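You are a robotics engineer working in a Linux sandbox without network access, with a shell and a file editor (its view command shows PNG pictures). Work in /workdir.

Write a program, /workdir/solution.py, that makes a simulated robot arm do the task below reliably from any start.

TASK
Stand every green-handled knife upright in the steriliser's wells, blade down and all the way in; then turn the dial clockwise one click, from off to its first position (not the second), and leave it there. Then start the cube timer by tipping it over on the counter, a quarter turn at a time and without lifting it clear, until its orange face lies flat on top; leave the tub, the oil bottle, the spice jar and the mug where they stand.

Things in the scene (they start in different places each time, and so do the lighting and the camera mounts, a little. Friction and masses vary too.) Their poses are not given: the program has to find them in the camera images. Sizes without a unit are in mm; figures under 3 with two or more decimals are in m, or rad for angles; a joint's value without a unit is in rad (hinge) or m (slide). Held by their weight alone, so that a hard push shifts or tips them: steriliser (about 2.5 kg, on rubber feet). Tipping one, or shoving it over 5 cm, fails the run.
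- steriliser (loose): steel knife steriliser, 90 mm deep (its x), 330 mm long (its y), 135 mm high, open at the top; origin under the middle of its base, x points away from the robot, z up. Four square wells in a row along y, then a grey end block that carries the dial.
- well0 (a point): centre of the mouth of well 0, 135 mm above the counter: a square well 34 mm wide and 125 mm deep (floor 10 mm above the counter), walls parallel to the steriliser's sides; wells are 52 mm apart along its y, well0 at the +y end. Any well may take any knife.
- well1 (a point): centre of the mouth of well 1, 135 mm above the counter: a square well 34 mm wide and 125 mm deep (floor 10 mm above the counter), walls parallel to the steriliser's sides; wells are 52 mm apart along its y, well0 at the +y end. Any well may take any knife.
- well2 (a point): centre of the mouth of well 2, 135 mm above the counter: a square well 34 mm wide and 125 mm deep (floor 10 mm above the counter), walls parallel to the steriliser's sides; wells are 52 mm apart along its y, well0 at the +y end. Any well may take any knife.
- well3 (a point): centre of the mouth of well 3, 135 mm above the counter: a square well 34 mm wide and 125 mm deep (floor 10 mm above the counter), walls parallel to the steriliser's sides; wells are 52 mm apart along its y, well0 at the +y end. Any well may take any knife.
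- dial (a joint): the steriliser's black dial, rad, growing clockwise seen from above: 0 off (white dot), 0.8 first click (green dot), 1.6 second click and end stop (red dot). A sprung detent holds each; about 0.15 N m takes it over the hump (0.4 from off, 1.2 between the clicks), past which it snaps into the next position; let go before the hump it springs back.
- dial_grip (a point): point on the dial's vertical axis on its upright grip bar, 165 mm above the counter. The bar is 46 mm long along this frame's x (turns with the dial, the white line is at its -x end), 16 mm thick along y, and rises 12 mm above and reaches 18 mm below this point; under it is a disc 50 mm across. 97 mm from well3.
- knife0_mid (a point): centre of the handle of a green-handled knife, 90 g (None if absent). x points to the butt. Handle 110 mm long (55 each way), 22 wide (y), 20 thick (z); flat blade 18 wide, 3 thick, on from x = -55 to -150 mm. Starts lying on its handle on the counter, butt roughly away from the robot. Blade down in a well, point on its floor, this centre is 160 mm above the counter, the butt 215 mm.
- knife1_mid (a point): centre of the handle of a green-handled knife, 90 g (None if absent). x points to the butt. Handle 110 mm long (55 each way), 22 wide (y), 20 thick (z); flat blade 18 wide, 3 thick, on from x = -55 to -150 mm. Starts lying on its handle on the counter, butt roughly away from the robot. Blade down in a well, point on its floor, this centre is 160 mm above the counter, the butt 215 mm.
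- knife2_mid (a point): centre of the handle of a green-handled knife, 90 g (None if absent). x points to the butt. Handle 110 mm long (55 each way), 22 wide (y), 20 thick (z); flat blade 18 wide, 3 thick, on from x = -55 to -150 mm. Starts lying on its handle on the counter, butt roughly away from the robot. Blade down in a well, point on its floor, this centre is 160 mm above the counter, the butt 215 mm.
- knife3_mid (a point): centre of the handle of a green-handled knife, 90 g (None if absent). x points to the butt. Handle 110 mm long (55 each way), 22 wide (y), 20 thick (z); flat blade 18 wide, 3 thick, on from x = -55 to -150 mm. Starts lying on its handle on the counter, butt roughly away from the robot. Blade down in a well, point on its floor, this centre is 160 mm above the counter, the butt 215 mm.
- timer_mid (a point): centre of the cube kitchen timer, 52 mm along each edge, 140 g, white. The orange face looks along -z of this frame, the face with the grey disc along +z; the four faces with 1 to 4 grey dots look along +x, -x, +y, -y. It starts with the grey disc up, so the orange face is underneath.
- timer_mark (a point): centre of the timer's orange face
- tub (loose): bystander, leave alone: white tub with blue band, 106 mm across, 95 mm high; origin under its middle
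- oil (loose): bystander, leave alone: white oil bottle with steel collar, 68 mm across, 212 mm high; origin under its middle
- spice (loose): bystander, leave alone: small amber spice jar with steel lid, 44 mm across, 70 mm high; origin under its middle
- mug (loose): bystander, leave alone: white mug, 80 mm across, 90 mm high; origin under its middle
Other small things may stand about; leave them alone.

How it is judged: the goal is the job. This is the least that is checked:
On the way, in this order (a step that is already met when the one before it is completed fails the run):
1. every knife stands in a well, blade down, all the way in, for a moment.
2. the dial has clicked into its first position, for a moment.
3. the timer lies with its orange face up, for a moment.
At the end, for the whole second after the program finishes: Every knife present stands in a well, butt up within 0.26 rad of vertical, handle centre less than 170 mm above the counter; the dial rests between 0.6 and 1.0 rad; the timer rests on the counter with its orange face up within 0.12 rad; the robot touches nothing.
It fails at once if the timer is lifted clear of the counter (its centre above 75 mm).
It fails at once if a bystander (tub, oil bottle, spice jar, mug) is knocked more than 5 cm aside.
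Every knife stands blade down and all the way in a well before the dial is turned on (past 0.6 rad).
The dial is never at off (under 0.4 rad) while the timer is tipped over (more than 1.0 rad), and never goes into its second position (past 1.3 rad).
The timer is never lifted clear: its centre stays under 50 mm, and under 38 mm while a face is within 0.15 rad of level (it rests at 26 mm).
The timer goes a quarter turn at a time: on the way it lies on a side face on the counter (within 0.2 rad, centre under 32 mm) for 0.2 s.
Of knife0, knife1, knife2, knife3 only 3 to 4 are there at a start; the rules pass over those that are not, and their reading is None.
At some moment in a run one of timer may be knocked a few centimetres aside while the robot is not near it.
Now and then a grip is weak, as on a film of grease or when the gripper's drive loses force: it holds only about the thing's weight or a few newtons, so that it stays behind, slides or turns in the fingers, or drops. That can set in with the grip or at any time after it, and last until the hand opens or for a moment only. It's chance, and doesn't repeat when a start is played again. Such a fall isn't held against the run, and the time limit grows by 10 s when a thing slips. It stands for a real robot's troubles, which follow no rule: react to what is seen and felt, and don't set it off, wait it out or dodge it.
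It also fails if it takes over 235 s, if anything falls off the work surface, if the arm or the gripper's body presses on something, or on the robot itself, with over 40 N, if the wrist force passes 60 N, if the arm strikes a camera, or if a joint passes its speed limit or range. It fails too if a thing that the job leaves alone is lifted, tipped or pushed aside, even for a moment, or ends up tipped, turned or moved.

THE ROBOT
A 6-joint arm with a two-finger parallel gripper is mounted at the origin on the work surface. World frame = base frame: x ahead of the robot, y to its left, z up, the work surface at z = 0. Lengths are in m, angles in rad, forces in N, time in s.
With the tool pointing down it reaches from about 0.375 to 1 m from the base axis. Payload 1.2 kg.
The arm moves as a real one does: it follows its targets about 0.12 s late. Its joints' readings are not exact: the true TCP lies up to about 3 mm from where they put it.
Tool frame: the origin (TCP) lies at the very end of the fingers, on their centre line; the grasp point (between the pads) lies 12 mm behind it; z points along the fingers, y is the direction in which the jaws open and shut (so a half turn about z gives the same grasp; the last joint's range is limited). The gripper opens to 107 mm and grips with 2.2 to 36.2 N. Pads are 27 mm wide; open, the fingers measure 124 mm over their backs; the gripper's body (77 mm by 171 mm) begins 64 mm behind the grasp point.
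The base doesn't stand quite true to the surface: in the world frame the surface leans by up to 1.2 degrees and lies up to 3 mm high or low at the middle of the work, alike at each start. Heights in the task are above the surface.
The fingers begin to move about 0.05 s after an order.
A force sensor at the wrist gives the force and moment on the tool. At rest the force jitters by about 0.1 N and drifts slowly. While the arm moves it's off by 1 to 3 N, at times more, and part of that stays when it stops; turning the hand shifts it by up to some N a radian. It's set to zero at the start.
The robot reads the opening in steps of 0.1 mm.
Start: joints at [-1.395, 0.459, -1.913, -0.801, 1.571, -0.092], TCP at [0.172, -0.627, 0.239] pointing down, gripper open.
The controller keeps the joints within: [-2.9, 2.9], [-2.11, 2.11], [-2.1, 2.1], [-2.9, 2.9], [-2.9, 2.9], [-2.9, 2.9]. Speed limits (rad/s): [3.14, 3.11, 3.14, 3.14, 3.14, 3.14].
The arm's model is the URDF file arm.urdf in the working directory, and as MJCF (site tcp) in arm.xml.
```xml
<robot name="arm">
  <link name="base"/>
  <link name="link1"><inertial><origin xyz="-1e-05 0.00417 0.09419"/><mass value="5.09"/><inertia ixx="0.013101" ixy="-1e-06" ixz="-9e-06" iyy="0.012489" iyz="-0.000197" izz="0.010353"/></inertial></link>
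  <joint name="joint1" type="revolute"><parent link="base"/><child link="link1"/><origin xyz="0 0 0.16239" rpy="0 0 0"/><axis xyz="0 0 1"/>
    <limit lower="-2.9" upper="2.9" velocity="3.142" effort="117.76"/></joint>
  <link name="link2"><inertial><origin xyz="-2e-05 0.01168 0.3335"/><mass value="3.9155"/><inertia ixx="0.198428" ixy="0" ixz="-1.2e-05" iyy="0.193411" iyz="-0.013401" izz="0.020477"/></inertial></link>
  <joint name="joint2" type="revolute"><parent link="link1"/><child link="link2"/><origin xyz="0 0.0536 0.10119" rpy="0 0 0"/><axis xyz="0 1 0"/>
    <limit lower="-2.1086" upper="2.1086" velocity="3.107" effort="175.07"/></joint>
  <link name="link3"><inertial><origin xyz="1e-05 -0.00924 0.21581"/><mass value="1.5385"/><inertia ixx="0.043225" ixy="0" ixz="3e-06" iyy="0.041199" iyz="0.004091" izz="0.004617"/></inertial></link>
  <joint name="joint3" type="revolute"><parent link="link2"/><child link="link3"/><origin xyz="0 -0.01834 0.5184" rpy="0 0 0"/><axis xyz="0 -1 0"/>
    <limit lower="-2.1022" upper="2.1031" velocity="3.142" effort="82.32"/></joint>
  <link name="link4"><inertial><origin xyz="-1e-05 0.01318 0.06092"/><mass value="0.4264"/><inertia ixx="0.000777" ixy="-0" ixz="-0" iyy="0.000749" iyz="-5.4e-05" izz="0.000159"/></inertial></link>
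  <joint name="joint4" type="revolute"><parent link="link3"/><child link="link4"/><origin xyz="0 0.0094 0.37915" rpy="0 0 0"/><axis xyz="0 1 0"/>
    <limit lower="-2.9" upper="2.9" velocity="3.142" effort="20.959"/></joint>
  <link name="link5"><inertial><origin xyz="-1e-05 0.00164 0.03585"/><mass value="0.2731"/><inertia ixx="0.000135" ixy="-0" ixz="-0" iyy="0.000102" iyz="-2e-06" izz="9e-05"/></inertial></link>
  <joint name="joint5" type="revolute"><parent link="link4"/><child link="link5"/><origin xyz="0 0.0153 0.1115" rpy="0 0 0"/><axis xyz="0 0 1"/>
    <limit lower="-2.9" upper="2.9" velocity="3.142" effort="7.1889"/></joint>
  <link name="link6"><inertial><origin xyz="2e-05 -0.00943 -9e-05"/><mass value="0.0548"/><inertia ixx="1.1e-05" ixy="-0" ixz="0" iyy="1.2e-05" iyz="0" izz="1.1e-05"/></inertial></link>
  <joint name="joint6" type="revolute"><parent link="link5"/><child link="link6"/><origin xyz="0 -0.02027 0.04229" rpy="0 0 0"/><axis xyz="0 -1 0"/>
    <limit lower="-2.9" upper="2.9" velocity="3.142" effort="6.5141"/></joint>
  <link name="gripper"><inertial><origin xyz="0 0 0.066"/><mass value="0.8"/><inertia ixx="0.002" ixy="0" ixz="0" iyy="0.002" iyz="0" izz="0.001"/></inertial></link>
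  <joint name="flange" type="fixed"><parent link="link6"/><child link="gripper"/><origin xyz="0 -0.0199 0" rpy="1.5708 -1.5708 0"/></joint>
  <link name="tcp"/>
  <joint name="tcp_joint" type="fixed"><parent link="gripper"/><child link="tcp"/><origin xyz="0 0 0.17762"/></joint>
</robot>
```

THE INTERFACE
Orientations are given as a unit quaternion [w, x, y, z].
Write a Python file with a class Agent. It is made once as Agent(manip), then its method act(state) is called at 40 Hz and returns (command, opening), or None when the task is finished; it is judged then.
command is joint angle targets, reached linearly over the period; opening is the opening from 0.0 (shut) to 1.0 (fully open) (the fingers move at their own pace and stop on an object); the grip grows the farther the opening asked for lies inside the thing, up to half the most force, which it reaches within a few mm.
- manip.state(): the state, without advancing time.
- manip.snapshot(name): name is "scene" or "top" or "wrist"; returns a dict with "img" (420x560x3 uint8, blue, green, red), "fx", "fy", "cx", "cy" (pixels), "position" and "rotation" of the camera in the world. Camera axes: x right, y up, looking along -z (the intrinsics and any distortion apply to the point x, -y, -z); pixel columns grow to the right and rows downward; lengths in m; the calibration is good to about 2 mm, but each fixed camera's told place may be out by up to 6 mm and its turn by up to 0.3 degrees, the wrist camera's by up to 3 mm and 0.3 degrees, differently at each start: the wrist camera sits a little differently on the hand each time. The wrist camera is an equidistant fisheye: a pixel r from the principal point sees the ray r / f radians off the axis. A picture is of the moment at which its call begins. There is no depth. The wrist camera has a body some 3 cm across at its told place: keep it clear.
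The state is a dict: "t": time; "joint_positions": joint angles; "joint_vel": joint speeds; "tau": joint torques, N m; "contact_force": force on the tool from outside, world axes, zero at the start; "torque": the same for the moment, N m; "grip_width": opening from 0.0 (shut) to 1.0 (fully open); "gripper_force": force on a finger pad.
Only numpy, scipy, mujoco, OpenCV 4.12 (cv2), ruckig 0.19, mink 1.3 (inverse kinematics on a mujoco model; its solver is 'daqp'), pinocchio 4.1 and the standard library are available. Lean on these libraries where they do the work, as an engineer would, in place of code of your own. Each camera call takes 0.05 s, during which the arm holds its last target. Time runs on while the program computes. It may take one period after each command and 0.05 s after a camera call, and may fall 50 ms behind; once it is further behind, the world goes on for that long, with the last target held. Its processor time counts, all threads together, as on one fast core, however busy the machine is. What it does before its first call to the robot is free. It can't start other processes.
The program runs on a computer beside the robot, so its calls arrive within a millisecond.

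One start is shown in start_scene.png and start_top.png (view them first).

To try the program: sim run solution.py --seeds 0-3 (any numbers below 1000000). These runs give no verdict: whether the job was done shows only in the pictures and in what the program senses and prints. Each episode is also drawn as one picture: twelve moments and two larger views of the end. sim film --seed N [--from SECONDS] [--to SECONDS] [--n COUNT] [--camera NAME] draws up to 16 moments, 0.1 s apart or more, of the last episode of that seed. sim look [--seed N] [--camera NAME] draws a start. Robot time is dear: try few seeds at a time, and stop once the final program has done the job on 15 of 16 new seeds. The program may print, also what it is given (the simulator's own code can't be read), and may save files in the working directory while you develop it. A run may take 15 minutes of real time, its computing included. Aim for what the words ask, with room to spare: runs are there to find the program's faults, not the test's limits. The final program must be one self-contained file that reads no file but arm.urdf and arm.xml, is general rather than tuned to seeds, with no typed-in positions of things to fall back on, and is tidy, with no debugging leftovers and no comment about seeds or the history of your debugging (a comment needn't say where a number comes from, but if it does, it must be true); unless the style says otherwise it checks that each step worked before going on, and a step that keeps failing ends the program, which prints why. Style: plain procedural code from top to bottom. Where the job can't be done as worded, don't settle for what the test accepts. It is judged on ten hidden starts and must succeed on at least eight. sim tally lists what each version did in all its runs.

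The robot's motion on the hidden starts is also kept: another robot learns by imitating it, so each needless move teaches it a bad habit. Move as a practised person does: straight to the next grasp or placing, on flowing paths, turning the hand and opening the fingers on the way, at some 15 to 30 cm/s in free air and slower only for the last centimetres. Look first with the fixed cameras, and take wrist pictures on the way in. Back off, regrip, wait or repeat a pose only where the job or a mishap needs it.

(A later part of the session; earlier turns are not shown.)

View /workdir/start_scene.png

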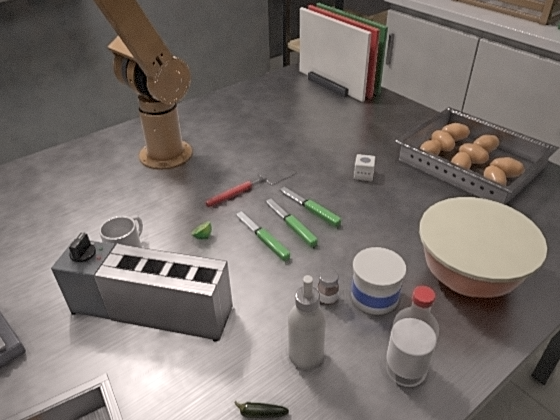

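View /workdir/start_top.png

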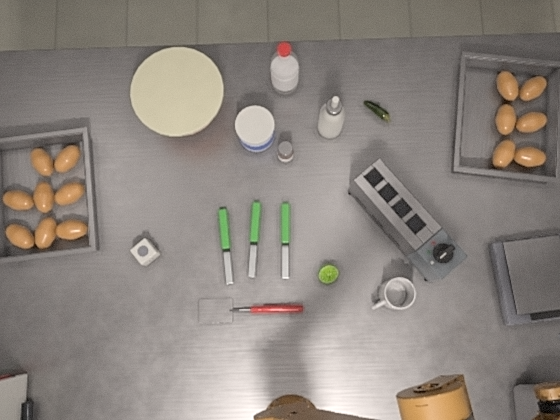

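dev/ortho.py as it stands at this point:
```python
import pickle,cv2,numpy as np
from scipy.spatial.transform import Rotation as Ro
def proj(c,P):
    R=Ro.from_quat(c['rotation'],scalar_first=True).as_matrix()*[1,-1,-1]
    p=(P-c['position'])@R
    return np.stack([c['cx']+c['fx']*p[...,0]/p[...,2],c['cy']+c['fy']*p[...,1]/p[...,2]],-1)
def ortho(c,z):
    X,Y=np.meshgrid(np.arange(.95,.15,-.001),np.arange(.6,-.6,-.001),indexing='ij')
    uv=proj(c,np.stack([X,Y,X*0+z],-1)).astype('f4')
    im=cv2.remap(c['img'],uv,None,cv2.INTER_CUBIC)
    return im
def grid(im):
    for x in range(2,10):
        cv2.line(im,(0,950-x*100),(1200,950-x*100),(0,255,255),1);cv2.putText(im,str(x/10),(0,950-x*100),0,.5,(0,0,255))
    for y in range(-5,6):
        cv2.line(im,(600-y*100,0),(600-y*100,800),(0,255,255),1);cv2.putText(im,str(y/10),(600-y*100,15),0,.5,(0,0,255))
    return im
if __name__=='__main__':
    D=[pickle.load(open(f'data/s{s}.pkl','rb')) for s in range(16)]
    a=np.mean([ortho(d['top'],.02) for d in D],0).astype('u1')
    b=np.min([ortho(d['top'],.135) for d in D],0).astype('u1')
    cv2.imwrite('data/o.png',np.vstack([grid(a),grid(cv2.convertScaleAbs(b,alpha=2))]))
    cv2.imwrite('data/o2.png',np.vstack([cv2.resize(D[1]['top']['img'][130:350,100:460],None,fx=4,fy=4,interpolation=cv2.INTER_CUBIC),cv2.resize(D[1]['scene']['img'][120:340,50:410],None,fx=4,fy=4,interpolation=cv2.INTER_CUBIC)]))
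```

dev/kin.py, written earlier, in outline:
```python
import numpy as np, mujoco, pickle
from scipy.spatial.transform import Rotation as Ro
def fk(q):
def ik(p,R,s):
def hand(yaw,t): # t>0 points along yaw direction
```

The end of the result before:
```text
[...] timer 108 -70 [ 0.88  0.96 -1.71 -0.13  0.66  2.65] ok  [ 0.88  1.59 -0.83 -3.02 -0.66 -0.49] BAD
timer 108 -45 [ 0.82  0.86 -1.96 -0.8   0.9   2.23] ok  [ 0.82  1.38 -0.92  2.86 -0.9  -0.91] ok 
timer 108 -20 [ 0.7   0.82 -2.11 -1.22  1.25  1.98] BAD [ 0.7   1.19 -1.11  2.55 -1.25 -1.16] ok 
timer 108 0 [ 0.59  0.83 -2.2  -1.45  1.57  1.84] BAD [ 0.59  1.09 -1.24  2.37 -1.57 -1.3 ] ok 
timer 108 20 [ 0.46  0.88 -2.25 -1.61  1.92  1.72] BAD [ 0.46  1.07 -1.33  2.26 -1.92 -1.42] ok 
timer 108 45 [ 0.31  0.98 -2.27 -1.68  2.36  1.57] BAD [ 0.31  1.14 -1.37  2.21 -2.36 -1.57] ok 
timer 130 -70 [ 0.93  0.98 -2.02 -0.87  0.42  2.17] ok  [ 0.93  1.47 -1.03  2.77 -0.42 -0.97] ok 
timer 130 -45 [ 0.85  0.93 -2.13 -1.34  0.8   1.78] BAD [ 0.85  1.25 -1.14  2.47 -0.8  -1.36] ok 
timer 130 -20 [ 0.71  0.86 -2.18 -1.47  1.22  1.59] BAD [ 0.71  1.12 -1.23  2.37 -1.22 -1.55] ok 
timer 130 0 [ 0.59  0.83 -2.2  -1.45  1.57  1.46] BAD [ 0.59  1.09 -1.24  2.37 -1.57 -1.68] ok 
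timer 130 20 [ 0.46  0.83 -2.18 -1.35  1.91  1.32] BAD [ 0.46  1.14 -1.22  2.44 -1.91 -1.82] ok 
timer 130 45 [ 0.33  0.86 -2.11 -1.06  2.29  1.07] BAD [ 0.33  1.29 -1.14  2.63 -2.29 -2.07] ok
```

```bash
cd /workdir; cat > dev/base.py <<'E'
from collections import deque
from itertools import combinations
from types import SimpleNamespace
import cv2, mujoco, numpy as np
from scipy.spatial.transform import Rotation, Slerp
cv2.setNumThreads(1)
PERIOD=.025
MODEL=mujoco.MjModel.from_xml_path('/workdir/arm.xml');DATA=mujoco.MjData(MODEL)
def fk(q):
    DATA.qpos[:]=q;mujoco.mj_kinematics(MODEL,DATA);return DATA.site_xpos[0].copy(),DATA.site_xmat[0].reshape(3,3).copy()
RF=Rotation.from_quat(MODEL.body('gripper').quat,scalar_first=True).as_matrix()
rz=lambda a:Rotation.from_euler('z',a).as_matrix()
ry=lambda a:Rotation.from_euler('y',a).as_matrix()
wrap=lambda a:(a+np.pi)%(2*np.pi)-np.pi
def ik(p,R):
    W=p-.21779*R[:,2];r=np.hypot(*W[:2]);q1=np.arctan2(W[1],W[0])-np.arcsin(.05996/r)
    a,q5,c=Rotation.from_matrix(rz(-q1)@R@RF.T).as_euler('YZY')
    a,q5,c=a+np.pi,-q5,c+np.pi
    u=np.sqrt(r*r-.05996**2)-.15379*np.sin(a);v=W[2]-.26358-.15379*np.cos(a)
    k=(u*u+v*v-.5184**2-.37915**2)/(2*.5184*.37915)
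    e=np.arccos(np.clip(k,-1,1));q2=np.arctan2(u,v)-np.arctan2(.37915*np.sin(e),.5184+.37915*np.cos(e))
    q=np.array([q1,q2,-e,wrap(a-q2-e),q5,wrap(-c)])
    assert abs(k)<1 and e<2.09 and abs(q).max()<2.89,(p,q)
    return q
def hand(yaw,t): return rz(np.radians(yaw))@ry(np.pi-np.radians(t))
WIN=np.hanning(20)[1:-1];WIN/=WIN.sum()
rb=SimpleNamespace()
def step(q):
    rb.raw.append(q);rb.cmd=WIN@np.array(rb.raw)
    rb.st=yield rb.cmd,rb.open
    rb.log.append(dict(rb.st,cmd=rb.cmd))
def movej(q,T):
    q0=rb.raw[-1]
    for s in np.linspace(0,1,int(T/PERIOD)+1)[1:]: yield from step(q0+s*(q-q0))
def move(p,R,v=.25,stop=None):
    p=np.array(p,float);p0,R0=fk(rb.raw[-1]);rv=Rotation.from_matrix(R@R0.T).as_rotvec()
    T=max(np.linalg.norm(p-p0)/v,np.linalg.norm(rv)/1.)
    for s in np.linspace(0,1,int(T/PERIOD)+2)[1:]:
        yield from step(ik(p0+s*(p-p0),Rotation.from_rotvec(rv*s).as_matrix()@R0))
        if stop and stop():
            rb.raw.extend([rb.cmd]*len(WIN));return True
def wait(T):
    for _ in range(int(T/PERIOD)): yield from step(rb.raw[-1])
def snap(tag,names=('wrist',)):
    for n in names:
        st=rb.m.state();c=rb.m.snapshot(n);c['st']=st;rb.pics[tag+'_'+n]=c
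class Agent:
    def __init__(s,m):
        rb.m=m;s.g=None
    def act(s,st):
        import pickle
        try:
            if s.g is None:
                rb.st=st;rb.raw=deque([st['joint_positions']]*len(WIN),len(WIN));rb.open=1.;rb.log=[];rb.pics={}
                s.g=job();return next(s.g)
            return s.g.send(st)
        except StopIteration:
            key=int(rb.pics['start_top']['position'][0]*1e7)%10000
            pickle.dump((rb.log,rb.pics),open(f'/workdir/data/{TAG}_{key}.pkl','wb'));print(key)
            return None
E
cat > dev/e1.py <<'E'
TAG='e1'
def job():
    snap('start',('top','scene','wrist'))
    yield from movej(np.array([-1.3,.36,-1.75,-.5,1.3,0]),.5)
    yield from movej(ik(np.array([.5,-.2,.25]),hand(-55,20)),1.8)
    snap('mv')
    yield from wait(.2)
    snap('mv2')
    yield from wait(.8)
    snap('ster',('top','scene','wrist'))
    rb.open=.45
    yield from move([.55,.0,.12],hand(0,0))
    snap('k')
    yield from move([.55,.0,.06],hand(0,0))
    yield from wait(.8)
    snap('k2',('top','scene','wrist'))
    rb.open=0
    for x,y in[(.52,-.07),(.36,.0),(.36,.3),(.3,.5),(.58,.33),(.63,.12)]:
        R=hand(np.degrees(np.arctan2(y,x)),0)
        yield from move([x,y,.09],R)
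        yield from move([x,y,.016],R)
        yield from wait(.7)
        f0=rb.st['contact_force'][2]
        yield from move([x,y,-.015],R,.008,lambda:rb.st['contact_force'][2]-f0>2)
        print(x,y,fk(rb.st['joint_positions'])[0].round(4),fk(rb.cmd)[0].round(4),f0,rb.st['contact_force'].round(1))
        yield from wait(.4)
        print('   ',fk(rb.st['joint_positions'])[0].round(4),rb.st['contact_force'].round(1))
        snap(f't{x}{y}',('top','scene','wrist'))
        yield from move([x,y,.09],R)
    yield from move([.55,-.1,.3],hand(-60,60))
    rb.open=1
    yield from move([.6,-.2,.3],hand(-60,85))
    yield from wait(1)
    snap('h',('top','scene','wrist'))
E
cat dev/base.py dev/e1.py > dev/r.py; sim run dev/r.py --seeds 1
```

```text
seed 1: ran (36.4 s)
  peaks (forces smoothed over 0.04 s; joint_speed as a share of its limit): {'wrist_N': 10.26, 'joint_speed': 0.63}
  printed:
    0.52 -0.07 [ 0.52   -0.07    0.0009] [ 0.52 -0.07  0.  ] -0.10693722490957211 [-1.7  0.6  4.2]
        [ 0.52   -0.07    0.0009] [-2.9  1.   6.9]
    0.36 0.0 [ 0.36   -0.      0.0023] [0.36   0.     0.0014] -0.008905984900330177 [-1.4  0.7  4. ]
        [ 0.36   -0.      0.0023] [-1.   0.4 10.2]
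    0.36 0.3 [0.36   0.3    0.0082] [0.36   0.3    0.0074] 0.19088874241762432 [-1.6  0.1  2.5]
        [0.36   0.3    0.0082] [-1.8 -0.3  7.3]
    0.3 0.5 [0.3    0.5    0.0125] [0.3    0.5    0.0115] 0.09216953606657123 [-0.7 -0.   2.4]
        [0.3001 0.5    0.0125] [-1.4 -1.   5.8]
    0.58 0.33 [0.58   0.33   0.0087] [0.58   0.33   0.0078] 0.22155868637005183 [-1.6  0.2  2.5]
        [0.58   0.33   0.0086] [-3.1 -0.5  5.7]
    0.63 0.12 [0.63   0.12   0.0045] [0.63   0.12   0.0036] 0.07993317409276657 [-1.9  0.4  2.4]
        [0.63   0.12   0.0044] [-3.4  0.3  5.8]
    9303
seed 1 drawn, picture: /workdir/pics/film_17_1.png
1 run
```

View /workdir/pics/film_17_1.png

```bash
cd /workdir; python -c "
import cv2,numpy as np,pickle
log,P=pickle.load(open('data/e1_9303.pkl','rb'))
n=['mv_wrist','mv2_wrist','ster_wrist','k_wrist','k2_wrist','t0.580.33_wrist','k2_top','k2_scene','h_wrist','h_top','h_scene','t0.630.12_top']
ims=[P[k]['img'] for k in n]
cv2.imwrite('data/m.png',np.vstack([np.hstack(ims[i*3:i*3+3]) for i in range(4)]))
"
```

View /workdir/data/m.png

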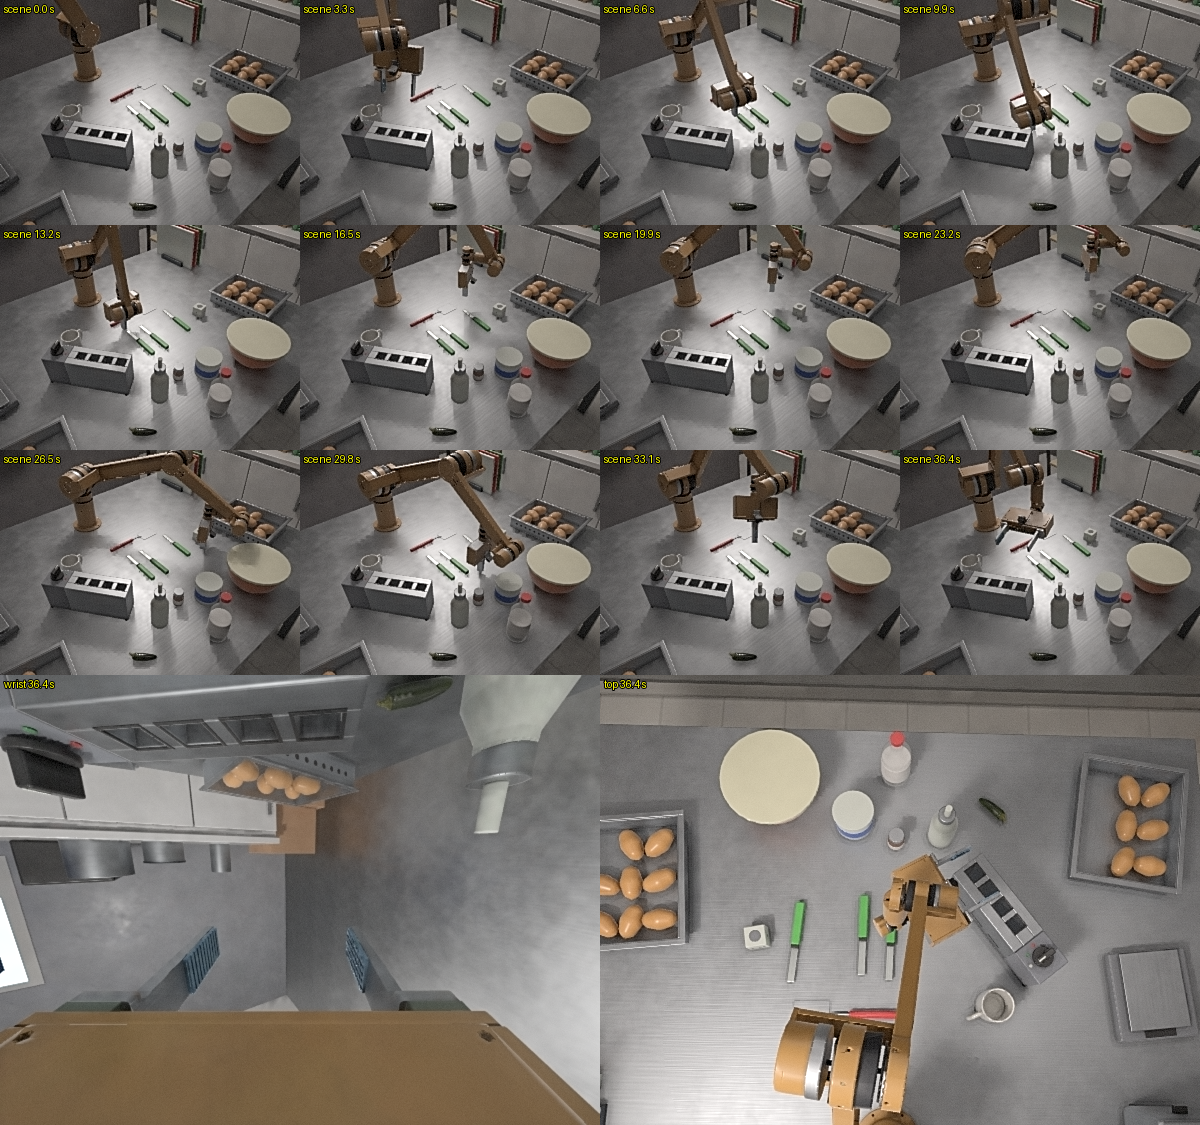

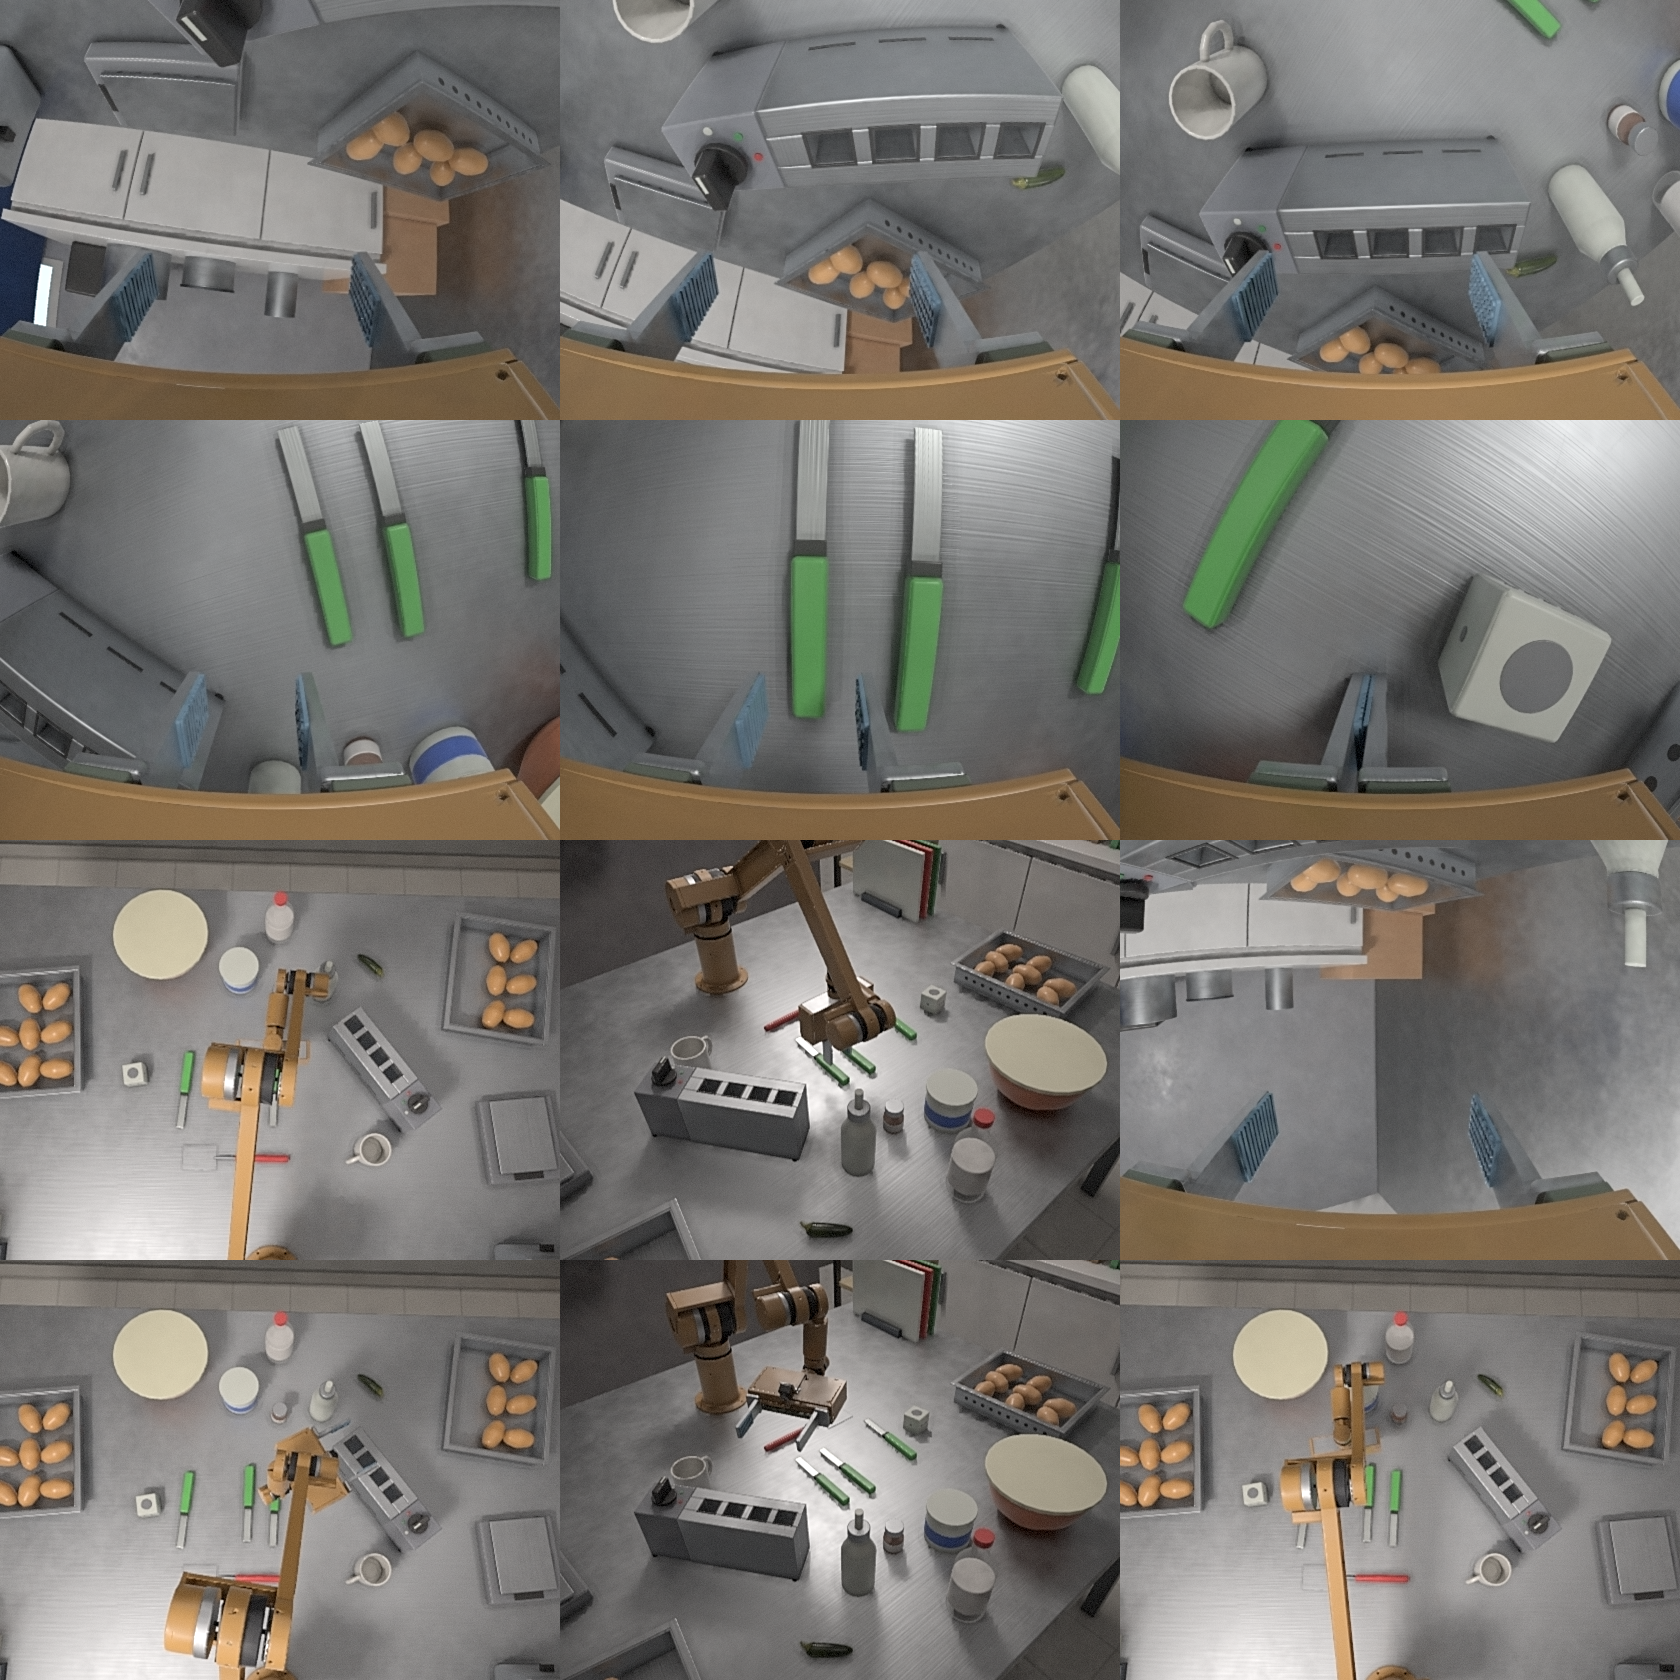

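```bash
cd /workdir; cat > dev/geo.py <<'E'
import sys;sys.path.insert(0,'dev')
from ortho import *;from kin import *
log,P=pickle.load(open('data/e1_9303.pkl','rb'))
def view(c,o,a,b,ra=(-.15,.15),rb=(-.15,.15)):
    A,B=np.meshgrid(np.arange(*ra,.0005),np.arange(*rb,.0005))
    im=cv2.remap(c['img'],proj(c,o+A[...,None]*a+B[...,None]*b).astype('f4'),None,cv2.INTER_CUBIC)
    for k in range(0,601,100):
        col=(0,0,255) if k==300 else (0,255,255)
        cv2.line(im,(k,0),(k,600),col);cv2.line(im,(0,k),(600,k),col)
    return im
out=[]
for n in('k2_top','t0.630.12_top','t0.52-0.07_top'):
    c=P[n];q=c['st']['joint_positions'];fk(q);R=rz(q[0]);o=D.body('link4').xpos+R[:,1]*.0153
    out.append(view(c,o,-R[:,1],-R[:,0]))
for n in('h_scene','ster_scene'):
    c=P[n];p,R=fk(c['st']['joint_positions']);out.append(view(c,p-.1*R[:,2],R[:,1],R[:,2]))
c=P['t0.360.3_scene'];p,R=fk(c['st']['joint_positions']);out.append(view(c,p-.15*R[:,2]-.05*R[:,0],-R[:,0],R[:,2]))
cv2.imwrite('data/m.png',np.vstack([np.hstack(out[:3]),np.hstack(out[3:])]))
# oil, rectified at collar height
o=[]
for s in range(16):
    d=pickle.load(open(f'data/s{s}.pkl','rb'))
    o.append(cv2.resize(view(d['top'],np.array([.72,-.15,.135]),np.array([0,-1,0]),np.array([-1,0,0])),None,fx=.7,fy=.7,interpolation=cv2.INTER_AREA))
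cv2.imwrite('data/o.png',np.vstack([np.hstack(o[i*4:i*4+4]) for i in range(4)]))
t=np.array([l['t'] for l in log]);w=np.array([l['grip_width'] for l in log]);print(np.abs(np.diff(w)/np.diff(t)).max()*107,w.min(),max(l['gripper_force'] for l in log))
for l in log[::12][:45]+log[-130::10]:print(round(l['t'],2),l['contact_force'].round(2),l['torque'].round(3),round(l['grip_width'],3),round(l['gripper_force'],1))
E
python dev/geo.py
```

View /workdir/data/m.png

View /workdir/data/o.png

```text
213.59910078682375 0.004158860996627951 5.075200439159744
0.17 [ 0.03 -0.01 -0.07] [ 0.018 -0.009 -0.003] 1.0 0.0
0.47 [-0.02  0.7  -0.38] [-0.004 -0.001  0.005] 1.0 0.0
0.78 [ 0.29  0.52 -1.69] [ 0.013 -0.115  0.004] 1.0 0.0
1.07 [-0.85  0.25  0.49] [-0.032 -0.273  0.001] 1.0 0.0
1.38 [ 1.62  1.59 -1.46] [ 0.032 -0.596 -0.006] 1.0 0.0
1.68 [-1.58  2.43 -2.37] [ 0.299 -0.603 -0.   ] 1.0 0.0
1.98 [-0.62  3.19 -2.3 ] [ 0.588 -0.336  0.003] 1.0 0.0
2.27 [ 1.01  3.62 -1.01] [ 0.686 -0.007  0.05 ] 1.0 0.0
2.62 [-2.01  2.72  0.13] [0.419 0.19  0.004] 1.0 0.0
2.98 [-3.52  3.34 -0.68] [0.29  0.161 0.047] 1.0 0.0
3.27 [-2.44  2.67 -0.68] [0.23  0.163 0.014] 1.0 0.0
3.73 [-2.48  2.69 -0.6 ] [0.213 0.165 0.013] 1.0 0.0
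4.03 [-3.91  2.45 -0.57] [0.172 0.158 0.012] 0.545 0.0
4.33 [-2.3   1.84 -0.22] [0.143 0.159 0.017] 0.45 0.0
4.62 [-1.04  1.39  0.1 ] [0.081 0.102 0.012] 0.45 0.0
4.97 [-3.09  0.31  1.54] [0.028 0.052 0.008] 0.45 0.0
5.28 [-2.1   0.4  -0.97] [ 0.032  0.015 -0.002] 0.45 0.0
5.58 [-2.46  0.75  0.07] [ 0.011  0.034 -0.006] 0.45 0.0
6.03 [-2.71  0.73 -0.04] [ 0.002  0.032 -0.012] 0.45 0.0
6.33 [-2.91  1.34 -1.13] [0.076 0.009 0.006] 0.019 0.0
6.62 [-2.51  0.37  0.72] [-0.037  0.053 -0.001] 0.004 0.0
6.92 [-4.03  1.42 -0.91] [0.027 0.025 0.016] 0.004 0.0
7.22 [-2.72  0.75 -0.21] [0.02  0.029 0.012] 0.004 0.0
7.53 [-2.83  0.96 -0.05] [0.018 0.044 0.006] 0.004 0.0
7.83 [-2.84  1.32  0.55] [ 0.03   0.033 -0.003] 0.004 0.0
8.12 [-2.38  0.95  0.15] [0.015 0.049 0.008] 0.004 0.0
8.43 [-2.63  0.92  0.16] [0.023 0.035 0.   ] 0.004 0.0
8.72 [-2.63  1.    0.04] [ 0.028  0.037 -0.002] 0.004 0.0
9.03 [-2.69  0.89 -0.03] [ 0.019  0.033 -0.001] 0.004 0.0
9.32 [-2.78  1.04  0.16] [0.031 0.036 0.005] 0.004 0.0
9.62 [-2.91  0.92  6.8 ] [0.056 0.127 0.008] 0.004 3.3
9.93 [-2.94  0.99  6.86] [0.062 0.115 0.008] 0.004 3.3
10.38 [-2.26  0.86 -0.76] [0.026 0.02  0.001] 0.004 0.0
10.68 [-2.8   0.14  0.68] [-0.001  0.004  0.004] 0.004 0.0
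10.97 [-1.86  0.56  1.06] [ 0.007  0.018 -0.007] 0.004 0.0
11.28 [-2.23  1.96  0.31] [ 0.02   0.039 -0.001] 0.004 0.0
11.57 [-3.54  0.96  0.81] [ 0.043  0.081 -0.002] 0.004 0.0
11.88 [-3.09  0.79 -0.05] [ 0.027  0.043 -0.003] 0.004 0.0
12.18 [-2.66  0.69  0.1 ] [ 0.022  0.023 -0.006] 0.004 0.0
12.47 [-2.7  0.7  0.2] [ 0.013  0.036 -0.014] 0.004 0.0
12.78 [-2.67  0.75  0.37] [0.022 0.025 0.005] 0.004 0.0
13.07 [-2.6   1.05  0.26] [0.016 0.035 0.016] 0.004 0.0
13.38 [-2.52  1.05  0.23] [ 0.007  0.039 -0.004] 0.004 0.0
13.68 [-2.5   0.67  0.14] [ 0.025  0.024 -0.003] 0.004 0.0
13.97 [-2.4   0.82  0.14] [ 0.022  0.03  -0.01 ] 0.004 0.0
31.73 [-3.52  0.16  5.85] [0.018 0.238 0.005] 0.004 2.8
31.98 [-2.76  0.53 -1.29] [ 0.024  0.03  -0.003] 0.004 0.0
32.23 [-3.12  0.15 -0.18] [0.046 0.021 0.003] 0.004 0.0
32.48 [-3.38  1.21 -0.44] [0.067 0.12  0.003] 0.004 0.0
32.73 [-2.65  0.68  0.16] [0.143 0.219 0.013] 0.004 0.0
32.98 [-4.26  2.33  0.16] [0.231 0.295 0.   ] 0.004 0.0
33.23 [-2.96  1.39  0.8 ] [0.327 0.342 0.004] 0.004 0.0
33.48 [-2.74  2.94 -2.17] [0.415 0.359 0.014] 0.004 0.0
33.73 [-3.29  3.36 -1.48] [0.485 0.37  0.015] 0.265 0.0
33.98 [-2.36  1.6  -3.02] [0.563 0.386 0.023] 0.755 0.0
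34.23 [-3.66  1.19 -3.05] [0.618 0.393 0.003] 0.997 0.0
34.48 [-2.14  2.24 -2.59] [0.61  0.386 0.009] 1.0 0.0
34.73 [-2.31  2.09 -2.58] [0.603 0.385 0.017] 1.0 0.0
```

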